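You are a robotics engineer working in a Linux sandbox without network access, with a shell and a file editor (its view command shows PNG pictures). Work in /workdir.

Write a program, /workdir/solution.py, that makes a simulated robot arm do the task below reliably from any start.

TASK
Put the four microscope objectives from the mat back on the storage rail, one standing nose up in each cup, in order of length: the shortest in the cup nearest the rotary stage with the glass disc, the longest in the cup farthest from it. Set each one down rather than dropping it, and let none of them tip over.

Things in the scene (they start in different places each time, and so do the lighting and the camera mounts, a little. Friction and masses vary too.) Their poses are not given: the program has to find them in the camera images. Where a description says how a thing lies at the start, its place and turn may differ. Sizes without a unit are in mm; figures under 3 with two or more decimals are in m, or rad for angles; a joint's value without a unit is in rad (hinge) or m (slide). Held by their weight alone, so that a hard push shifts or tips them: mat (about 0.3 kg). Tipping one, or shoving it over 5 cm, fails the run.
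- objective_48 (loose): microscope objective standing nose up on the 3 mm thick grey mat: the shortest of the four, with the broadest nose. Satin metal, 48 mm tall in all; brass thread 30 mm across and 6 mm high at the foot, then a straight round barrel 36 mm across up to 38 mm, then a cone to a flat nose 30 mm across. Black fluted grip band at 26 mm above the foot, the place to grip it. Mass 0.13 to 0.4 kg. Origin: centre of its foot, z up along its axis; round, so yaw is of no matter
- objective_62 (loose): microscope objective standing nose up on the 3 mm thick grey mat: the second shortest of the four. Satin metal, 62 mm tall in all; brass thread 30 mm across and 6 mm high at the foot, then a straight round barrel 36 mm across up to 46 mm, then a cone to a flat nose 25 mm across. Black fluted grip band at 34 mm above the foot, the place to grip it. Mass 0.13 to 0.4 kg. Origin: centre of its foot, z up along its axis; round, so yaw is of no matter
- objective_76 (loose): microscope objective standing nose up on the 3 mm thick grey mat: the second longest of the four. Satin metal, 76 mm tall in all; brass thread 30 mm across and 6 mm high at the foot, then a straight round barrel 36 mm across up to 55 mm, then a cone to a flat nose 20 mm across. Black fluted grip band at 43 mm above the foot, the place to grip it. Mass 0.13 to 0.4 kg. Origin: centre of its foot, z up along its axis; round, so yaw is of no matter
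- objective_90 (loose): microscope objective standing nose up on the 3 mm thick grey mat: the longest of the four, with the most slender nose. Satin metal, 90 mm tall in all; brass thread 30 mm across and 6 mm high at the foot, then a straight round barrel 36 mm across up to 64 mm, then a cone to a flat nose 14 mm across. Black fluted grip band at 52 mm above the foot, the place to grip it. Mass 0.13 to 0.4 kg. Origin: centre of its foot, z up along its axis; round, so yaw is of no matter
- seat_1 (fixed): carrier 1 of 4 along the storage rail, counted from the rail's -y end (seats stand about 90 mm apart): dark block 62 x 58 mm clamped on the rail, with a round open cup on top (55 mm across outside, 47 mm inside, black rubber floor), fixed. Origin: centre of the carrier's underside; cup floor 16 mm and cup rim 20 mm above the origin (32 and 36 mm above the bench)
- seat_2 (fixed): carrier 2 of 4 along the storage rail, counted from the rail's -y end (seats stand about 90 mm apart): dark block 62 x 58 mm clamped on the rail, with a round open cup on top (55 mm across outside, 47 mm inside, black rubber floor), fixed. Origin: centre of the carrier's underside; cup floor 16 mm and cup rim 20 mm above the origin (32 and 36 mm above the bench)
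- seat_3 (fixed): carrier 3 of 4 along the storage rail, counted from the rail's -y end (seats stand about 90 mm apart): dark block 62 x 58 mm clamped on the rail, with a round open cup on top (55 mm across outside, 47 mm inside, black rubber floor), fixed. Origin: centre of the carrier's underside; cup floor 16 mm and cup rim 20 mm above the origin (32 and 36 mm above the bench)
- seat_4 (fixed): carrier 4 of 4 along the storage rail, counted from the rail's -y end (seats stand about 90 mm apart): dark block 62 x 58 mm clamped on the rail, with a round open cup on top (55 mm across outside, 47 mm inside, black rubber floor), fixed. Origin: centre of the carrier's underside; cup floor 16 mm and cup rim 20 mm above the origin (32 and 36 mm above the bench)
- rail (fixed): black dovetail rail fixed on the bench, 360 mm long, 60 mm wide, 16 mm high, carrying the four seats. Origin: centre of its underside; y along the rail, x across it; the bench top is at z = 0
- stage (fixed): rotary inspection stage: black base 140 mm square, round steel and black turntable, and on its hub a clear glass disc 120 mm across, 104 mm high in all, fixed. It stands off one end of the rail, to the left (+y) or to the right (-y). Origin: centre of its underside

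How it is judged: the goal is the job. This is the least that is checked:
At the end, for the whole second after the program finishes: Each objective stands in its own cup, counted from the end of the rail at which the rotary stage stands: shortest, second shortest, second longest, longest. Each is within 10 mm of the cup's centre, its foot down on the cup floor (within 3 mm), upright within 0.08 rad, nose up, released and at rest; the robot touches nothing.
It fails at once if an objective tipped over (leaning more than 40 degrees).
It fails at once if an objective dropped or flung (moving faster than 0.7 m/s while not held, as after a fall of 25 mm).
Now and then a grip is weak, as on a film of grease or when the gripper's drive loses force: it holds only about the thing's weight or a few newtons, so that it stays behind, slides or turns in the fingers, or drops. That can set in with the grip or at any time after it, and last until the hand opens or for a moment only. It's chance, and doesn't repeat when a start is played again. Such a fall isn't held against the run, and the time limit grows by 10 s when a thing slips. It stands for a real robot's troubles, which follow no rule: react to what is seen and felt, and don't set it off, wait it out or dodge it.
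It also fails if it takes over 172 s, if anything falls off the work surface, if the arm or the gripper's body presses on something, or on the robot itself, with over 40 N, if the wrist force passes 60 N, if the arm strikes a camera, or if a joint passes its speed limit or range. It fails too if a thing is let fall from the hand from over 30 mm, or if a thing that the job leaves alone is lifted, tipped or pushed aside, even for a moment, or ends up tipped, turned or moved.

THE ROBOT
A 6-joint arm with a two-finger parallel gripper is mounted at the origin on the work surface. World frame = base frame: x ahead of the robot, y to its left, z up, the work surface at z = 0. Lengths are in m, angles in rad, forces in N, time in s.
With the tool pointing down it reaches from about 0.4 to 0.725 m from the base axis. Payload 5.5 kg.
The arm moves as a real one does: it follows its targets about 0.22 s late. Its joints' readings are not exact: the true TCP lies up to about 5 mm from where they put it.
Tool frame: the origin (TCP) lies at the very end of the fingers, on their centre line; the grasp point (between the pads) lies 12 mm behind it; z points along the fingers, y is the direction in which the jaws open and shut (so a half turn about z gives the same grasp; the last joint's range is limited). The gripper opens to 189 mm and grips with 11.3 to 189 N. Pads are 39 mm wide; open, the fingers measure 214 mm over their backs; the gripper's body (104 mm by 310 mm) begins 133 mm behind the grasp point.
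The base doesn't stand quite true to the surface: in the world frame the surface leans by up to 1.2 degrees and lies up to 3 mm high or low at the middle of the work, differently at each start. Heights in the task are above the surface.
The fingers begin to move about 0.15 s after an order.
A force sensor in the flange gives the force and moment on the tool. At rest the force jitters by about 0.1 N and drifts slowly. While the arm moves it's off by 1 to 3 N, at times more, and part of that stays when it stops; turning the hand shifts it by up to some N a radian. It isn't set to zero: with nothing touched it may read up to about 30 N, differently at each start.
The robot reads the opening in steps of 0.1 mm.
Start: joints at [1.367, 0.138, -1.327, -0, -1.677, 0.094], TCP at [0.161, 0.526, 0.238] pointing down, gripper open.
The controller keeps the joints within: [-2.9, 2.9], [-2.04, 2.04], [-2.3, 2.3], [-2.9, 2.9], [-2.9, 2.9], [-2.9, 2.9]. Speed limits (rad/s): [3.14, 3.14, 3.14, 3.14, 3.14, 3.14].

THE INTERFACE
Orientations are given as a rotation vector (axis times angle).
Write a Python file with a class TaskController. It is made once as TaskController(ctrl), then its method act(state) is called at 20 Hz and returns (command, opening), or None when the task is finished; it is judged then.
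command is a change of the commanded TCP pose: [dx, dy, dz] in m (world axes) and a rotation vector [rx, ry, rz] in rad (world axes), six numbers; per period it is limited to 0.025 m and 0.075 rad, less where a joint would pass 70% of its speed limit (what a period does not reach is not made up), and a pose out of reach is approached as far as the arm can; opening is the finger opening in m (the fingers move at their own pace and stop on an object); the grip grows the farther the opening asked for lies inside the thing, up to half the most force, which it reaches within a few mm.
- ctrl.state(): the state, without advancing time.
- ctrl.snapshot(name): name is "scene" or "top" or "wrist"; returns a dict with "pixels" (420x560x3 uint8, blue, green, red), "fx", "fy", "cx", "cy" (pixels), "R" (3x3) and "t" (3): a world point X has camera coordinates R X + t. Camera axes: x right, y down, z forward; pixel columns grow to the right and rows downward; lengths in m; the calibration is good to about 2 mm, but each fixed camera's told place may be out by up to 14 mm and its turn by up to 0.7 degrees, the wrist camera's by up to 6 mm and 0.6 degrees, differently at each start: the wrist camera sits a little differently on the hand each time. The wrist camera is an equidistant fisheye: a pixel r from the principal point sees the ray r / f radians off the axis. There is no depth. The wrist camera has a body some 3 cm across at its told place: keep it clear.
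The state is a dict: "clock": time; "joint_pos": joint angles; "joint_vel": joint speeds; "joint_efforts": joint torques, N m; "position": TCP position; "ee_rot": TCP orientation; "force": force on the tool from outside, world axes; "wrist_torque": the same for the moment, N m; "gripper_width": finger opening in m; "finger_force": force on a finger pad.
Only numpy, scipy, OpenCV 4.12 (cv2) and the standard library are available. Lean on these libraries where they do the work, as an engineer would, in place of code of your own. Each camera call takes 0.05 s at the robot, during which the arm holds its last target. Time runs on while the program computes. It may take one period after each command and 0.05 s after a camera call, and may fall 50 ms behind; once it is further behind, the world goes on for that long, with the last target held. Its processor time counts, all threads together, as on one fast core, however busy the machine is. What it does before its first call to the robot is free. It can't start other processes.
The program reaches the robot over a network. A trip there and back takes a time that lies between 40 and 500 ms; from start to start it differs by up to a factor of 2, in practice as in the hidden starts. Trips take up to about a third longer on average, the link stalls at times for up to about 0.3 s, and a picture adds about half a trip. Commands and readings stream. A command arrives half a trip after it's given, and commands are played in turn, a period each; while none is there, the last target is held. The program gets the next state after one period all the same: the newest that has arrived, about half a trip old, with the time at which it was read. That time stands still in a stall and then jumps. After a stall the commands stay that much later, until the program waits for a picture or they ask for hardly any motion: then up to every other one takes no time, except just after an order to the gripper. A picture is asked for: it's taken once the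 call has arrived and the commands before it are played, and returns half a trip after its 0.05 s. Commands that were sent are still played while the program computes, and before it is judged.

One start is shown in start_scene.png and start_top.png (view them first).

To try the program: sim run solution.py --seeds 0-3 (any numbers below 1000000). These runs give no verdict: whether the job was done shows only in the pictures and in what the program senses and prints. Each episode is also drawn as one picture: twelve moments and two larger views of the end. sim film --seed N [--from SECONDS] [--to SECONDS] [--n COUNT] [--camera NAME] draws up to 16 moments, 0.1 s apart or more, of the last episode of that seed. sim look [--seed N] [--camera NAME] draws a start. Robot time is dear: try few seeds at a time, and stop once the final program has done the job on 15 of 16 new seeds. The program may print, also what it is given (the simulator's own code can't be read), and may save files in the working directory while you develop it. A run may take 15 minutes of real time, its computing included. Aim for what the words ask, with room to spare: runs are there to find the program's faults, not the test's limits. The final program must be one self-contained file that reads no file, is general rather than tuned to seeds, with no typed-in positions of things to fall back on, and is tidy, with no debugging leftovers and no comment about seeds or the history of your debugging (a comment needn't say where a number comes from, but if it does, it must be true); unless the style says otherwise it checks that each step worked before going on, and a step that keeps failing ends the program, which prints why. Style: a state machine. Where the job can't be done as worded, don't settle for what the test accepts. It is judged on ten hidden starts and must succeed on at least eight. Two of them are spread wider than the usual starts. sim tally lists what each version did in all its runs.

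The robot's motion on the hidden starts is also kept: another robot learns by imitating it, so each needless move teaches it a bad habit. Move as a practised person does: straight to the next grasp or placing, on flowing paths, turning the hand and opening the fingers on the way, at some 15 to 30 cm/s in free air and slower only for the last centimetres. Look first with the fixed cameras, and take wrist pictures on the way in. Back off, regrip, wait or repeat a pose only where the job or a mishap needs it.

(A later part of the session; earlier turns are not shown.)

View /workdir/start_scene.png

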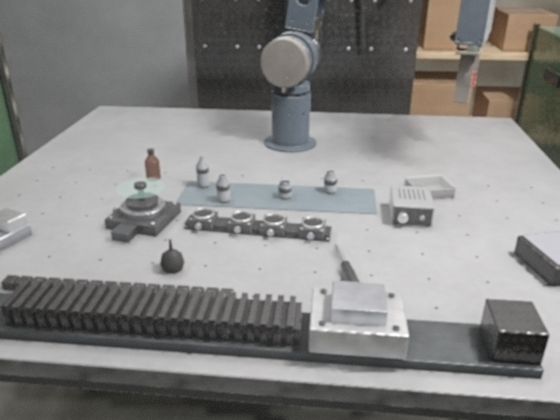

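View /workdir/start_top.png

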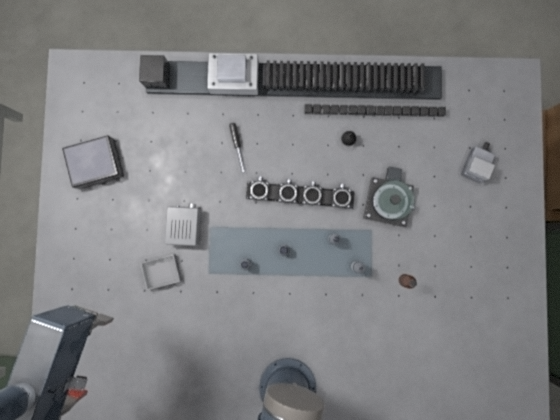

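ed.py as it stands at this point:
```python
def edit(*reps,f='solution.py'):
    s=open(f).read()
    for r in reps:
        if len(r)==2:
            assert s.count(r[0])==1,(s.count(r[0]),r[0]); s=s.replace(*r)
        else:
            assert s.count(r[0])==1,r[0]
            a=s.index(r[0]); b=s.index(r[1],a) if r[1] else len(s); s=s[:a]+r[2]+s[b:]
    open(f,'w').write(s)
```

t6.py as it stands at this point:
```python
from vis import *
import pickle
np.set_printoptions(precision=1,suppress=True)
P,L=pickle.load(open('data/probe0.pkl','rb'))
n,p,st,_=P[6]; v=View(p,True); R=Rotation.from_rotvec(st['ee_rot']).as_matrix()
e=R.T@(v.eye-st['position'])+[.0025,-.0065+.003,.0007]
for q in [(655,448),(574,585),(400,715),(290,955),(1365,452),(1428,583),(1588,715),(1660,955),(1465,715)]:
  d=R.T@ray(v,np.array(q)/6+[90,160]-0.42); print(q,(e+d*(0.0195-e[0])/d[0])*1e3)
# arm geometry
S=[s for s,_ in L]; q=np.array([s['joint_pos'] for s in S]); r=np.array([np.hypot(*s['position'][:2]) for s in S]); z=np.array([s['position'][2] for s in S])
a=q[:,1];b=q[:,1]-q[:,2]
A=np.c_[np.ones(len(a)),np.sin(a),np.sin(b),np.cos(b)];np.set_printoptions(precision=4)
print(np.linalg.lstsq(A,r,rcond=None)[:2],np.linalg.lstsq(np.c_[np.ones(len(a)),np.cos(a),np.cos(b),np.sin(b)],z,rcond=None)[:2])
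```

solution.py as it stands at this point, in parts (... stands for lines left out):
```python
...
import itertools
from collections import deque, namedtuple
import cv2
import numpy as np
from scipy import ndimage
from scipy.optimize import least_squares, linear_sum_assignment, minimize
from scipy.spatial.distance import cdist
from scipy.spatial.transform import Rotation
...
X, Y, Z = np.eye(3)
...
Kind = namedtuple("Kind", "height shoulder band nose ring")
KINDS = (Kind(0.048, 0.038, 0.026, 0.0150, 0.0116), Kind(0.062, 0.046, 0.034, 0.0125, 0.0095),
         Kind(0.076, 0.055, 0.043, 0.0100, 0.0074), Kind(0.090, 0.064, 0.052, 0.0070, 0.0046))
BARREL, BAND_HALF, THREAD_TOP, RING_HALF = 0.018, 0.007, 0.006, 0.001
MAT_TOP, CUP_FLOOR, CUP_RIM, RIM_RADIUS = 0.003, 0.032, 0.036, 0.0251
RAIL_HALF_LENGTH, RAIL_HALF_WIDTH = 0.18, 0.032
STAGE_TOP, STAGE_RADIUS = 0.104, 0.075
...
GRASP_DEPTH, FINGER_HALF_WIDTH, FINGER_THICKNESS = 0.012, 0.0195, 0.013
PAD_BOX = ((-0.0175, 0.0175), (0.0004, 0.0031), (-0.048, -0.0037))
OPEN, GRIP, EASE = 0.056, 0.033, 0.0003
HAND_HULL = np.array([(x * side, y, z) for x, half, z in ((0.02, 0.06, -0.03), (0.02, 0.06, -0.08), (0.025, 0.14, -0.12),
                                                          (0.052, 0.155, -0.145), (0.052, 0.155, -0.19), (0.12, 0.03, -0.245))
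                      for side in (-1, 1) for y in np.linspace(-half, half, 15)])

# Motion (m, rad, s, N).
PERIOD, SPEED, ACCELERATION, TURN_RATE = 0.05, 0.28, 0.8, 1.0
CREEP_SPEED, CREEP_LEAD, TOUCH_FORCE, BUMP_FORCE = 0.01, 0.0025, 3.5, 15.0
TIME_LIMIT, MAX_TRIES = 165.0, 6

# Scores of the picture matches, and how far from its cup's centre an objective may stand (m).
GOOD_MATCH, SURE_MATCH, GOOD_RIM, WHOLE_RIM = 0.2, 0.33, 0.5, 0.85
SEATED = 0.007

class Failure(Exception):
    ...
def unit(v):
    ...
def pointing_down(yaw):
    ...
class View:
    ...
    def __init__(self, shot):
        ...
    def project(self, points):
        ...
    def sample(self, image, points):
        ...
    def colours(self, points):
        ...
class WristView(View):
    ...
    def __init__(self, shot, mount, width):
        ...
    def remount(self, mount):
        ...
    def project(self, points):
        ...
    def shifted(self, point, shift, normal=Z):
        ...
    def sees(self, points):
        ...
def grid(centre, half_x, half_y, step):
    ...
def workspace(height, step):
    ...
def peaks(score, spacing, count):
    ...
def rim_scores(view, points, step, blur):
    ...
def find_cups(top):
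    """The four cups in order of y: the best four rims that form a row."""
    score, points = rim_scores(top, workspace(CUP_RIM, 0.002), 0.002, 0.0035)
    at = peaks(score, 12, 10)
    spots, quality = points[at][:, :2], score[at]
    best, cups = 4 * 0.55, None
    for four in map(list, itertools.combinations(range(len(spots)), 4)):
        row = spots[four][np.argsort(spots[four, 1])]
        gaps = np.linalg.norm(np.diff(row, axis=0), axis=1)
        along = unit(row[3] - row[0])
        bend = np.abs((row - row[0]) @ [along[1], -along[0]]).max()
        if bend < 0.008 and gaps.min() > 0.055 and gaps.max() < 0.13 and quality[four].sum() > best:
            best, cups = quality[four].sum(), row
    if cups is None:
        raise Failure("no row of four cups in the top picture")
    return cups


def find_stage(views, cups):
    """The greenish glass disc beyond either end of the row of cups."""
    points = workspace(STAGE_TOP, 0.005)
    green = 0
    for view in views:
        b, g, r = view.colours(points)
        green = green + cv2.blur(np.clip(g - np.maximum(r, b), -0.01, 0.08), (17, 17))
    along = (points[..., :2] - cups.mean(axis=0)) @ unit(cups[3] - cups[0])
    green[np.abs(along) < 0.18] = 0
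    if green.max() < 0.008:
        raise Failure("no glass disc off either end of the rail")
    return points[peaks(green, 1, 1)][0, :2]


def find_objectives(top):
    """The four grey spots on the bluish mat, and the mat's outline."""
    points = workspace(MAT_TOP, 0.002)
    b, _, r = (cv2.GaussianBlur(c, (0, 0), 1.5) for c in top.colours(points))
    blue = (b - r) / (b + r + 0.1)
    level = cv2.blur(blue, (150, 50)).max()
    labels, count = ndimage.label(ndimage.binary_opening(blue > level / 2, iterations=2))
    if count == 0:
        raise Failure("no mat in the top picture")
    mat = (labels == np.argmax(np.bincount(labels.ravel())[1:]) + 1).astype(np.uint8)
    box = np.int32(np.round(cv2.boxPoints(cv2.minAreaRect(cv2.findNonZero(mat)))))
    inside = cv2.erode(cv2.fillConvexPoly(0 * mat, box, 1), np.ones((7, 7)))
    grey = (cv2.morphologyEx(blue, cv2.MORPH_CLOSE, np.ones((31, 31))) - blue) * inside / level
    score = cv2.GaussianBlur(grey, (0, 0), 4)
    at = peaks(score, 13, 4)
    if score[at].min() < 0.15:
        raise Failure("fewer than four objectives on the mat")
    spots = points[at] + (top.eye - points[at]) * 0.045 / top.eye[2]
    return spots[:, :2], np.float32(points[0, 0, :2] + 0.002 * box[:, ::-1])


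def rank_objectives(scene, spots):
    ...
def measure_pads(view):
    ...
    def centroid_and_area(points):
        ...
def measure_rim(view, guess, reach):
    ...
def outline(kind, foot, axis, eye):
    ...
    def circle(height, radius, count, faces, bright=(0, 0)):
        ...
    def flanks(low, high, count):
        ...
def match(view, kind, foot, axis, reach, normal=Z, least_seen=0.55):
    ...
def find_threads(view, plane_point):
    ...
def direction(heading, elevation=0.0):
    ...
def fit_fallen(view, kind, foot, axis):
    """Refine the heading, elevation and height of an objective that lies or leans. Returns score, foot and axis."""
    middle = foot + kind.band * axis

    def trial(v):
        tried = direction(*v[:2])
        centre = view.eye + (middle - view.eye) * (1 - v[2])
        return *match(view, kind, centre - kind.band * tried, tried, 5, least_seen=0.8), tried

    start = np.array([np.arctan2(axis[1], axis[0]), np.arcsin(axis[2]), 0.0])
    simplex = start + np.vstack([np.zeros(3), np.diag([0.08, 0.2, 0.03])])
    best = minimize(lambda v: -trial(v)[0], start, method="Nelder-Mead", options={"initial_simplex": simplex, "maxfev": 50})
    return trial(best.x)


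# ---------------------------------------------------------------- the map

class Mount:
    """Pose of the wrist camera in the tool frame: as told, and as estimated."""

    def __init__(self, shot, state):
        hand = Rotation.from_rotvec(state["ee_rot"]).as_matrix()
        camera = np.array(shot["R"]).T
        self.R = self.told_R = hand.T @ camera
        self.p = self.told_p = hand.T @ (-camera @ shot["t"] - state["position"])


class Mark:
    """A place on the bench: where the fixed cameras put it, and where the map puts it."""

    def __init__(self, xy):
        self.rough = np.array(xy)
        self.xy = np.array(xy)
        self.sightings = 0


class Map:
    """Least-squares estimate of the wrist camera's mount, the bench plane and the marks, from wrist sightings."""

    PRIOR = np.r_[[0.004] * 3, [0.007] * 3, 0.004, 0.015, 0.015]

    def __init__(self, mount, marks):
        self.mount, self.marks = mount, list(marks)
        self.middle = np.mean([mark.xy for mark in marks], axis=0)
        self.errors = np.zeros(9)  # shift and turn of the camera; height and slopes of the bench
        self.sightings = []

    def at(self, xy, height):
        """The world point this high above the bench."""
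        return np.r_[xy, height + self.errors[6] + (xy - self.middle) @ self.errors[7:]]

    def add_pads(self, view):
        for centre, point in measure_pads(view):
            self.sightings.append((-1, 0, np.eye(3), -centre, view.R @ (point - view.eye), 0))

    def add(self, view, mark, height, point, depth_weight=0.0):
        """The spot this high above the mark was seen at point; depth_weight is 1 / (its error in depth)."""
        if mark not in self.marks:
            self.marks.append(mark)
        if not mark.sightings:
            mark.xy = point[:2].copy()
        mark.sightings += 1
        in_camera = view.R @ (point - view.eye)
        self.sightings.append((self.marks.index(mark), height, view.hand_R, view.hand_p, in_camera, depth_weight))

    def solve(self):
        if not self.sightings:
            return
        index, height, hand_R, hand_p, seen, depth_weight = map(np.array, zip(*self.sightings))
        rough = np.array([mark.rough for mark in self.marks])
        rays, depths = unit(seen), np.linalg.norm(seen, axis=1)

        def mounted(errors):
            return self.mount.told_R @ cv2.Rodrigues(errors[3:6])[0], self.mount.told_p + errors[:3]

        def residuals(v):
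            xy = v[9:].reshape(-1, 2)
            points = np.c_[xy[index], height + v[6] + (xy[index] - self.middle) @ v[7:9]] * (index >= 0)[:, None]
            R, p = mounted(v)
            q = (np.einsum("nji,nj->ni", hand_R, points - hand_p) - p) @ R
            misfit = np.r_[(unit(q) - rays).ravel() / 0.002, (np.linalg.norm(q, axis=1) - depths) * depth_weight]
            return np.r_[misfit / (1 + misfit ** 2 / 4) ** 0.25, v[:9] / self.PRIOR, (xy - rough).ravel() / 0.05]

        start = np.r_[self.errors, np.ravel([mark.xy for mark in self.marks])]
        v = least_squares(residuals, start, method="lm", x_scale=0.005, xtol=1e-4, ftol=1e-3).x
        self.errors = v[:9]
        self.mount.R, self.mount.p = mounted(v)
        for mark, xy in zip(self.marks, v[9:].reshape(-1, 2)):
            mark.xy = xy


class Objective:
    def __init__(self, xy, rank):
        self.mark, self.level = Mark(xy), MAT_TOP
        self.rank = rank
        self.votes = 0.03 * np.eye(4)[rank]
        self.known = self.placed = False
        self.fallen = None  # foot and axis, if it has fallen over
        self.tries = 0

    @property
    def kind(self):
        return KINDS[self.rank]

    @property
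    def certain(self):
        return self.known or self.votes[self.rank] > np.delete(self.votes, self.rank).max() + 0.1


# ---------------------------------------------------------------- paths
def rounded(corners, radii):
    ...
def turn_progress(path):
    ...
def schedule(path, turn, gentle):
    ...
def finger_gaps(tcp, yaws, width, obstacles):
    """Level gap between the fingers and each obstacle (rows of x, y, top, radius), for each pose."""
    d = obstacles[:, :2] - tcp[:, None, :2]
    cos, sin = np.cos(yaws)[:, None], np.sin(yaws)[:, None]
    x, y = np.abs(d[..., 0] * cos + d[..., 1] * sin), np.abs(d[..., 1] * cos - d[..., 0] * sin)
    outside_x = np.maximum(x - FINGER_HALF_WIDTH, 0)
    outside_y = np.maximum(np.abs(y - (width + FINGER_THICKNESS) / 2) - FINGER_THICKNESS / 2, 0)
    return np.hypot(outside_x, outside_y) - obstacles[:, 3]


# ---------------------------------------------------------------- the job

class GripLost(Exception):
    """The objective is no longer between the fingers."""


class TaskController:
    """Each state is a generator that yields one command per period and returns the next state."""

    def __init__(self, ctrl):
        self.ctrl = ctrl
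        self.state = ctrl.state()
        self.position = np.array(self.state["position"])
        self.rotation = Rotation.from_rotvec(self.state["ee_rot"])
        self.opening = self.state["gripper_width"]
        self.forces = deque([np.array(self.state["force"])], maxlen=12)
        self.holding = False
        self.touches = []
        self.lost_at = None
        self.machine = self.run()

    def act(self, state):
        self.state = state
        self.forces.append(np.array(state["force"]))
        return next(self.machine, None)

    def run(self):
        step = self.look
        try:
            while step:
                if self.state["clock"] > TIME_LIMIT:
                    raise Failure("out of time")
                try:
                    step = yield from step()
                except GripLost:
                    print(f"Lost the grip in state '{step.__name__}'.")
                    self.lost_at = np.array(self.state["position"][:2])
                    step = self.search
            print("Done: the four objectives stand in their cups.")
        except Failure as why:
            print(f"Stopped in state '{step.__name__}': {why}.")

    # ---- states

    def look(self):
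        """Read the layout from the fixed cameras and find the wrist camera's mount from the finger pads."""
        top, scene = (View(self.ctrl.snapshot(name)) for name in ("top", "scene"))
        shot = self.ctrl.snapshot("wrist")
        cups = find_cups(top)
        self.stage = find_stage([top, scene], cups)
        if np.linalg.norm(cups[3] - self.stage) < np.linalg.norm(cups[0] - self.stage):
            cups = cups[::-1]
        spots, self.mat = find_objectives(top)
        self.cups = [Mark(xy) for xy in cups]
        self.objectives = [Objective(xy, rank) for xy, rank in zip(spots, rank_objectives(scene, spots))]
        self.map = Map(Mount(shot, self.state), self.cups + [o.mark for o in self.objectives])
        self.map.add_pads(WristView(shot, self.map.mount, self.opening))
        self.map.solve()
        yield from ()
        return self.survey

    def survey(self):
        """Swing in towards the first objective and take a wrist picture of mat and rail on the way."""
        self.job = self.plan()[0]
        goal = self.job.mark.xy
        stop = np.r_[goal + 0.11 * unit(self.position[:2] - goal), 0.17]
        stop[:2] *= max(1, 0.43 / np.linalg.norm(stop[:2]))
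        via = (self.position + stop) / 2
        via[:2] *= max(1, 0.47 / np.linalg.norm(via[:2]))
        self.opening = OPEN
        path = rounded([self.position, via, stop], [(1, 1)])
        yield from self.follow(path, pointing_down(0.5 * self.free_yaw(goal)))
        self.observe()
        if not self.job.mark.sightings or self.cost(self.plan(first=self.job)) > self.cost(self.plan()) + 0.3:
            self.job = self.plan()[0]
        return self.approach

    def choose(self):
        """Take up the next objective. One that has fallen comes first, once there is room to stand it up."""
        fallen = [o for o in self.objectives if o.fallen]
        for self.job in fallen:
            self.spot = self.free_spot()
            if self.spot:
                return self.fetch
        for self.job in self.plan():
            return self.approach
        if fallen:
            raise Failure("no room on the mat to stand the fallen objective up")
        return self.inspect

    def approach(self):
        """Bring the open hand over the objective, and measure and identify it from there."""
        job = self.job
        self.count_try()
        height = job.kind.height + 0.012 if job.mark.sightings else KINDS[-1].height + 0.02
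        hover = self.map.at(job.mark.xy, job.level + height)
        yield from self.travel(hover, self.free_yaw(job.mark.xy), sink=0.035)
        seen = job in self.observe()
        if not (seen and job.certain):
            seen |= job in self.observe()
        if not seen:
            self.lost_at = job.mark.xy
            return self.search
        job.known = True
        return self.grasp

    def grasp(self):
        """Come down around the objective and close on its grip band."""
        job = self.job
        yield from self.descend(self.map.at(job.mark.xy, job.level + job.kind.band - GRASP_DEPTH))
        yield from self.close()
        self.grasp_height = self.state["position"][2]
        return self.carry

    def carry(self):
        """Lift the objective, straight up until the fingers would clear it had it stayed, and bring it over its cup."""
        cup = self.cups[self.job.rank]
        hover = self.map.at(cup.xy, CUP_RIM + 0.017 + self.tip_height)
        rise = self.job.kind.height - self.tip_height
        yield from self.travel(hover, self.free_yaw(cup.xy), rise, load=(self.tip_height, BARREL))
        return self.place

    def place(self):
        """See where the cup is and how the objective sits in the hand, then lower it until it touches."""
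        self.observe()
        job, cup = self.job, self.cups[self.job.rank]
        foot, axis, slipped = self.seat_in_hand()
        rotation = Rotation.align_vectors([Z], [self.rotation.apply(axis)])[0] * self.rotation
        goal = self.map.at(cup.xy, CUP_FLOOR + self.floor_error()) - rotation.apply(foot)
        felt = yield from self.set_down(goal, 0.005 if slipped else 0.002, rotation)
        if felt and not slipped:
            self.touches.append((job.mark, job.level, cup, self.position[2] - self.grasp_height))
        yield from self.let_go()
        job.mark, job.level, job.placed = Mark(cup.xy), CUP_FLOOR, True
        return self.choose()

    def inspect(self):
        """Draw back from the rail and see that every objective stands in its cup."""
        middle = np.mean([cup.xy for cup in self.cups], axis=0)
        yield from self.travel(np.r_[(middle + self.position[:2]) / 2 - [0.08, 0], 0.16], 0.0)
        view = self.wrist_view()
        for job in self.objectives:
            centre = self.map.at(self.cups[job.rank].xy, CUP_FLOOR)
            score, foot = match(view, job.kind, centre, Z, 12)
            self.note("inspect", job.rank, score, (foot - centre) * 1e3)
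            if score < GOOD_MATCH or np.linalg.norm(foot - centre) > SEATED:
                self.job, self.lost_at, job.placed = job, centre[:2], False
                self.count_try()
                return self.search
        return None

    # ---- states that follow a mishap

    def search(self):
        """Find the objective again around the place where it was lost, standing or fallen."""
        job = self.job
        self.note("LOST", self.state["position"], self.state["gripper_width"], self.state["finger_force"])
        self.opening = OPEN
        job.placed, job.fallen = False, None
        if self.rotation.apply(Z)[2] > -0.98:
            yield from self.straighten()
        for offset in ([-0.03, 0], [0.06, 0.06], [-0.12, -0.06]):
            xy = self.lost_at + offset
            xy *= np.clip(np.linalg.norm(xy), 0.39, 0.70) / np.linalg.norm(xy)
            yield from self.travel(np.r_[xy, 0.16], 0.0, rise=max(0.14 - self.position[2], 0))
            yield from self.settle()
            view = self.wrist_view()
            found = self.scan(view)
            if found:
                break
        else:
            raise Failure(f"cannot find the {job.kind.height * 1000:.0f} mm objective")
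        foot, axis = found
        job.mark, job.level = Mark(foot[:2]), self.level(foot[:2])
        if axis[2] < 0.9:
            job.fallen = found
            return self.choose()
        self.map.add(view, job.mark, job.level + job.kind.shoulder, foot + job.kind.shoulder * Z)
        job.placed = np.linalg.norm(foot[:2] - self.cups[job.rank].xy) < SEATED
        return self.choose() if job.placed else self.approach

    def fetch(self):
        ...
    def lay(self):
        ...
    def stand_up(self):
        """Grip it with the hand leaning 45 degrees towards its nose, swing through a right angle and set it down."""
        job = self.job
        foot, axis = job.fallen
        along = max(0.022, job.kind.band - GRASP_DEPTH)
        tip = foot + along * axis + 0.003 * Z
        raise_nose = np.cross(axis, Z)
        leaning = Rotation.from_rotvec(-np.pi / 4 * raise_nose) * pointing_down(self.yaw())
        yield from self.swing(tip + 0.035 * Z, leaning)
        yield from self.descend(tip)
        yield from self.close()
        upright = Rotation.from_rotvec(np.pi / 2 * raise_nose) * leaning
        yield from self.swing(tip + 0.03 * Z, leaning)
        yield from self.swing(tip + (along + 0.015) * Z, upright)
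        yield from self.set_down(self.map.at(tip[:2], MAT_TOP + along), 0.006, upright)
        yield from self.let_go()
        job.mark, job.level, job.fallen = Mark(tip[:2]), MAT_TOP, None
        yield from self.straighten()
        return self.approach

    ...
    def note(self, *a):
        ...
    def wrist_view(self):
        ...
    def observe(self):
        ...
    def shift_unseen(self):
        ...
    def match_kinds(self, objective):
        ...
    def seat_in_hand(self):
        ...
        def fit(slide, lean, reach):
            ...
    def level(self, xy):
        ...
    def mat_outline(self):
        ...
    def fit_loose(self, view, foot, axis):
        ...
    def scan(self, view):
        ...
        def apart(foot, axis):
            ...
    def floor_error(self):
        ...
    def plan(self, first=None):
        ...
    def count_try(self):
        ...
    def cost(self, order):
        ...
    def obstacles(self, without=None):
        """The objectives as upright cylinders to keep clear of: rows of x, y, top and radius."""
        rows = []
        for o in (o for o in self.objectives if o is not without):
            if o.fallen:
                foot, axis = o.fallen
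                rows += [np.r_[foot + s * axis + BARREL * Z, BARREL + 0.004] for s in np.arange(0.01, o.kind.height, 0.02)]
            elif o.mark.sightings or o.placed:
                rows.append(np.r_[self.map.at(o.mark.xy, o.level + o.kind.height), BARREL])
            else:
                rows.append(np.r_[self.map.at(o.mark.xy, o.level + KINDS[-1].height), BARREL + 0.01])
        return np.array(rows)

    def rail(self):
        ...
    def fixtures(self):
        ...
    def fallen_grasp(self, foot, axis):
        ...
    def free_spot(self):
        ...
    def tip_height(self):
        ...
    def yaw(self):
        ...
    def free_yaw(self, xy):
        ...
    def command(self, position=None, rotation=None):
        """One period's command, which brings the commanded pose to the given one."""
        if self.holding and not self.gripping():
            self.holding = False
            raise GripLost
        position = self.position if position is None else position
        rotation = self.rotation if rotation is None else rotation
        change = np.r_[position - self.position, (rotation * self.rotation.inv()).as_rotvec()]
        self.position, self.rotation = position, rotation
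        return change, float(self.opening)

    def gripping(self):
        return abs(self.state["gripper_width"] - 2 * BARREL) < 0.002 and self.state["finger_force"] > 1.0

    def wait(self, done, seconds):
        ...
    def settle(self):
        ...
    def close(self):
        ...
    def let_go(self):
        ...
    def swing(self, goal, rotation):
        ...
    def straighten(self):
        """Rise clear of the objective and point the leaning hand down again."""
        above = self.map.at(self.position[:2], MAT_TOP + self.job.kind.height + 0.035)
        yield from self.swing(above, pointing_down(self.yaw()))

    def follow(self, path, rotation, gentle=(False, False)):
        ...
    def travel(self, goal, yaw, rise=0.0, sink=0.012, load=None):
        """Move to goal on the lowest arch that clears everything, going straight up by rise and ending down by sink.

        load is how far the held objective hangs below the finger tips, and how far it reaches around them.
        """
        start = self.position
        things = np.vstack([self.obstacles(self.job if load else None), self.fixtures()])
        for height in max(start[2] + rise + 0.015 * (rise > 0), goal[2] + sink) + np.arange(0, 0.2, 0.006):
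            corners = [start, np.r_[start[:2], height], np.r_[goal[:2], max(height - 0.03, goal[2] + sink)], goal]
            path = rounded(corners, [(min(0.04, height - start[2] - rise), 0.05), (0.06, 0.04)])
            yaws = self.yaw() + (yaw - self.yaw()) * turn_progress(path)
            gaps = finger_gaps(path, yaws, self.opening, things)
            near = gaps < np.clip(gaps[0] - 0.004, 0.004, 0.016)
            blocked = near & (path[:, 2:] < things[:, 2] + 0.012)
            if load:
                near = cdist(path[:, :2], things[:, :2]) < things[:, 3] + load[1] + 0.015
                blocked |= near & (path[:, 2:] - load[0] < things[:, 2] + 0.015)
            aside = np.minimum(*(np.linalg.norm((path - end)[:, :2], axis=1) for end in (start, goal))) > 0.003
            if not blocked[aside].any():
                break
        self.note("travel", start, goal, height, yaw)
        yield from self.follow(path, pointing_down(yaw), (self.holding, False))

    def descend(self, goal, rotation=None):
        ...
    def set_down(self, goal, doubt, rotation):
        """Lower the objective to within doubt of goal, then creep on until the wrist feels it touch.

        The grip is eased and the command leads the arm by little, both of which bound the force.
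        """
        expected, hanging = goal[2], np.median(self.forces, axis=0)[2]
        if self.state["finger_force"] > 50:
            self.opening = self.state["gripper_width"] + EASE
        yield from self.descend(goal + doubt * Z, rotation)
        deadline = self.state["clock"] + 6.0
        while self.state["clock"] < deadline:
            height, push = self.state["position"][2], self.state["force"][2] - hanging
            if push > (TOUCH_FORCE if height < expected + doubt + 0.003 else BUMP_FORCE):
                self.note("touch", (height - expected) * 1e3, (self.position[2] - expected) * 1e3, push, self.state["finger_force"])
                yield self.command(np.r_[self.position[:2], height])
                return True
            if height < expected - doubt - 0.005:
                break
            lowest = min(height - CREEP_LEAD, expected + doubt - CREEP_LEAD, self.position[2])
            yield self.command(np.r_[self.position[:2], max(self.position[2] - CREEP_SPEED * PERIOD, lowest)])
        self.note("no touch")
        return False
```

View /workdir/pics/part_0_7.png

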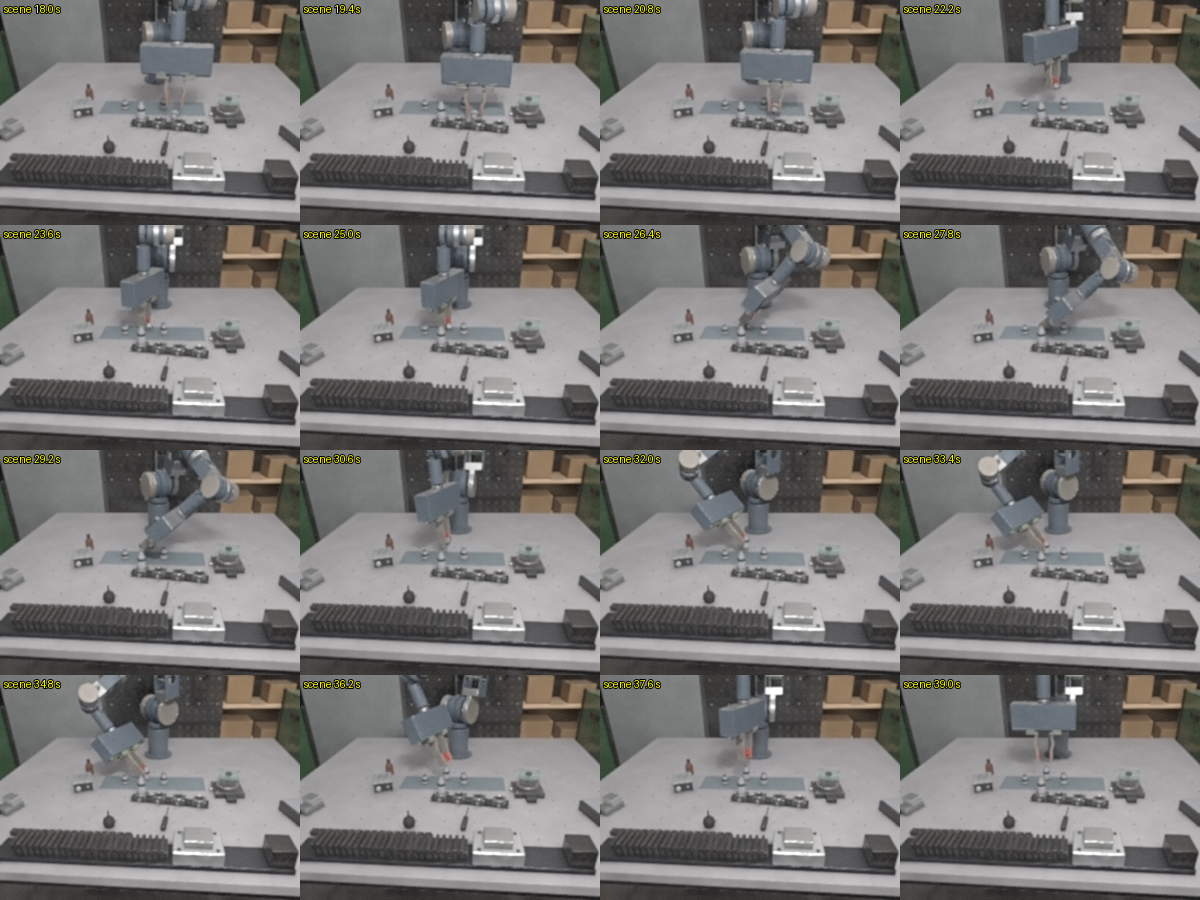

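```bash
cd /workdir; python3 - <<'E'
from ed import edit
edit(
("0.01, 0.0025, 3.5, 15.0","0.01, 0.0025, 5.0, 15.0"),
("peaks(score, 13, 4)","peaks(score, 16, 4)"),
('''
    @property
    def certain(self):
        return self.known or self.votes[self.rank] > np.delete(self.votes, self.rank).max() + 0.1
''',""),
("        if not (seen and job.certain):","        rivals = [o.rank for o in self.objectives if not (o.known or job.known or o is job)]\n        if not seen or any(job.votes[rivals] > job.votes[job.rank] - 0.1):"),
("job.kind.height + 0.012 if job.mark.sightings else","job.kind.height + 0.012 if job.mark.sightings or job.known else"),
("elif o.mark.sightings or o.placed:","elif o.mark.sightings or o.known:"),
("                    self.lost_at = np.array(self.state[\"position\"][:2])\n                    step = self.search","                    step = self.after_loss()"),
("    # ---- states that follow a mishap\n",'''    # ---- states that follow a mishap

    def after_loss(self):
        """Go straight back for an objective that stayed behind; look for one that was lost on the way."""
        job = self.job
        self.lost_at, self.opening = np.array(self.state["position"][:2]), OPEN
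        self.note("LOST", self.state["position"], self.state["gripper_width"], self.state["finger_force"])
        if job.fallen or np.linalg.norm(self.lost_at - job.mark.xy) > 0.015:
            return self.search
        job.mark = Mark(job.mark.xy)
        return self.approach
'''),
('''        self.note("LOST", self.state["position"], self.state["gripper_width"], self.state["finger_force"])
        self.opening = OPEN
        job.placed''',"        job.placed"),
("        self.forces.append(np.array(state[\"force\"]))\n","        self.forces.append(state[\"force\"][2])\n        self.slack = 0 if self.gripping() else self.slack + 1\n"),
("deque([np.array(self.state[\"force\"])], maxlen=12)\n","deque(maxlen=12)\n        self.slack = 0  # periods since the fingers last felt a barrel\n"),
("np.median(self.forces, axis=0)[2]","np.median(self.forces)"),
("if self.holding and not self.gripping():","if self.holding and self.slack >= 3:"),
("self.state[\"finger_force\"] > 1.0","self.state[\"finger_force\"] > 0.5"),
("Mark(tip[:2]), MAT_TOP, None","Mark((tip + 0.004 * axis)[:2]), MAT_TOP, None"),
("self.job.kind.height + 0.035)","self.job.kind.height + 0.047)"),
("        top, scene = (View","        if np.linalg.norm(cups[3]",'''        for tries_left in (2, 1, 0):
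            top, scene = (View(self.ctrl.snapshot(name)) for name in ("top", "scene"))
            try:
                cups = find_cups(top)
                self.stage = find_stage([top, scene], cups)
                spots, self.mat = find_objectives(top)
                break
            except Failure:
                if not tries_left:
                    raise
            yield self.command()
'''),
("        spots, self.mat = find_objectives(top)\n        self.cups","        self.cups"),
("        self.map = Map(","        shot = self.ctrl.snapshot(\"wrist\")\n        self.map = Map("),
("        yield from ()\n",""),
("        for height in max(start","        self.note(\"travel\"",'''        across = np.cross(Z, unit(goal - start + 1e-9))
        lowest = max(start[2] + rise + 0.015 * (rise > 0), goal[2] + sink)
        arches = itertools.product(np.arange(0, 0.2, 0.008), (0, -0.04, 0.04, -0.08, 0.08, -0.12, 0.12) if load else (0,))
        for extra, bow in sorted(arches, key=lambda arch: arch[0] + 0.3 * abs(arch[1])):
            first = np.r_[start[:2], lowest + extra]
            last = np.r_[goal[:2], max(first[2] - 0.03, goal[2] + sink)]
            path = rounded([start, first, (first + last) / 2 + bow * across, last, goal],
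                           [(min(0.04, first[2] - start[2] - rise), 0.05), (1, 1), (0.06, 0.04)])
            yaws = self.yaw() + (yaw - self.yaw()) * turn_progress(path)
            points = path[::4]
            gaps = finger_gaps(points, yaws[::4], self.opening, things)
            near = gaps < np.clip(gaps[0] - 0.004, 0.004, 0.016)
            blocked = near & (points[:, 2:] < things[:, 2] + 0.012)
            if load:
                near = cdist(points[:, :2], things[:, :2]) < things[:, 3] + load[1] + 0.015
                blocked |= near & (points[:, 2:] - load[0] < things[:, 2] + 0.015)
            on_the_way = cdist(points[:, :2], [start[:2], goal[:2]]).min(axis=1) > 0.003
            if not blocked[on_the_way].any() and (bow == 0 or np.linalg.norm(points[:, :2], axis=1).min() > 0.38):
                break
        else:
            raise Failure("no clear path")
'''),
('start, goal, height, yaw)','start, goal, first[2], bow, yaw)'),
("            path = rounded([start, first, (first + last) / 2 + bow * across, last, goal],\n                           [(min(0.04, first[2] - start[2] - rise), 0.05), (1, 1), (0.06, 0.04)])",
 "            via = [(first + last) / 2 + bow * across] if bow else []\n            radii = [(min(0.04, first[2] - start[2] - rise), 0.05), *[(1, 1)] * len(via), (0.06, 0.04)]\n            path = rounded([start, first, *via, last, goal], radii)"),
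("on the lowest arch that clears everything, going straight up by rise and ending down by sink.","on the lowest, straightest arch that clears everything; it starts up by rise, ends down by sink."),
)
E
mkdir -p looks; for s in $(seq 100 159); do for c in top scene; do f=$(sim look --seed $s --camera $c | awk '{print $2}'); mv $f looks/${s}_$c.png; done; done
cat > t9.py <<'E'
import pickle
src=open('solution.py').read().replace("    if cups is None:","    Q.append(best/4)\n    if cups is None:").replace("    if green.max() < 0.008","    Q.extend(sorted(green[along*s>0].max() for s in(-1,1)))\n    if green.max() < 0.008").replace("peaks(score, 16, 4)","peaks(score, 16, 4); Q.extend(score[peaks(score,16,5)][3:])")
exec(src)
np.set_printoptions(precision=3,suppress=True,linewidth=170)
P,L=pickle.load(open('data/probe0.pkl','rb'));A=[];T=[]
for s in range(100,160):
  Q=[];top,scene=(View({**P[i][1],'pixels':cv2.imread(f'looks/{s}_{c}.png')}) for i,c in enumerate(('top','scene')))
  try:
    cups=find_cups(top);st=find_stage([top,scene],cups);sp,mat=find_objectives(top)
  except Failure as e: print(s,e);continue
  A.append([s]+Q+[np.linalg.norm(cups,axis=1).max(),cups[:,0].min(),(cdist(sp,sp)+np.eye(4)).min()])
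  im=top.pixels.copy()
  for p,z,c in [(c,.036,(0,0,255)) for c in cups]+[(st,.1,(255,0,0))]+[(p,.045,(0,255,0)) for p in sp]: cv2.circle(im,tuple(top.project(np.r_[p,z]).round().astype(int)),2,c,-1)
  T.append(im[130:300,120:450])
A=np.array(A);print(A.min(0),A.max(0),A[A[:,1].argmin()],A[(A[:,3]-A[:,2]).argmin()],A[(A[:,4]-A[:,5]).argmin()],sep='\n')
T+=[T[0]*0]*(60-len(T));cv2.imwrite('m.png',np.vstack([np.hstack(T[k*6:k*6+6]) for k in range(10)]))
E
python3 t9.py
```

View /workdir/m.png

```text
106 fewer than four objectives on the mat
109 fewer than four objectives on the mat
116 fewer than four objectives on the mat
120 fewer than four objectives on the mat
123 fewer than four objectives on the mat
124 fewer than four objectives on the mat
125 fewer than four objectives on the mat
148 fewer than four objectives on the mat
151 fewer than four objectives on the mat
152 no glass disc off either end of the rail
153 fewer than four objectives on the mat
157 fewer than four objectives on the mat
158 fewer than four objectives on the mat
[100.      0.714   0.      0.009   0.151   0.      0.622   0.578   0.054]
[159.      0.884   0.048   0.076   0.351   0.096   0.723   0.696   0.118]
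[133.      0.714   0.029   0.031   0.183   0.041   0.671   0.648   0.114]
[133.      0.714   0.029   0.031   0.183   0.041   0.671   0.648   0.114]
[143.      0.802   0.002   0.009   0.157   0.096   0.704   0.672   0.079]
```

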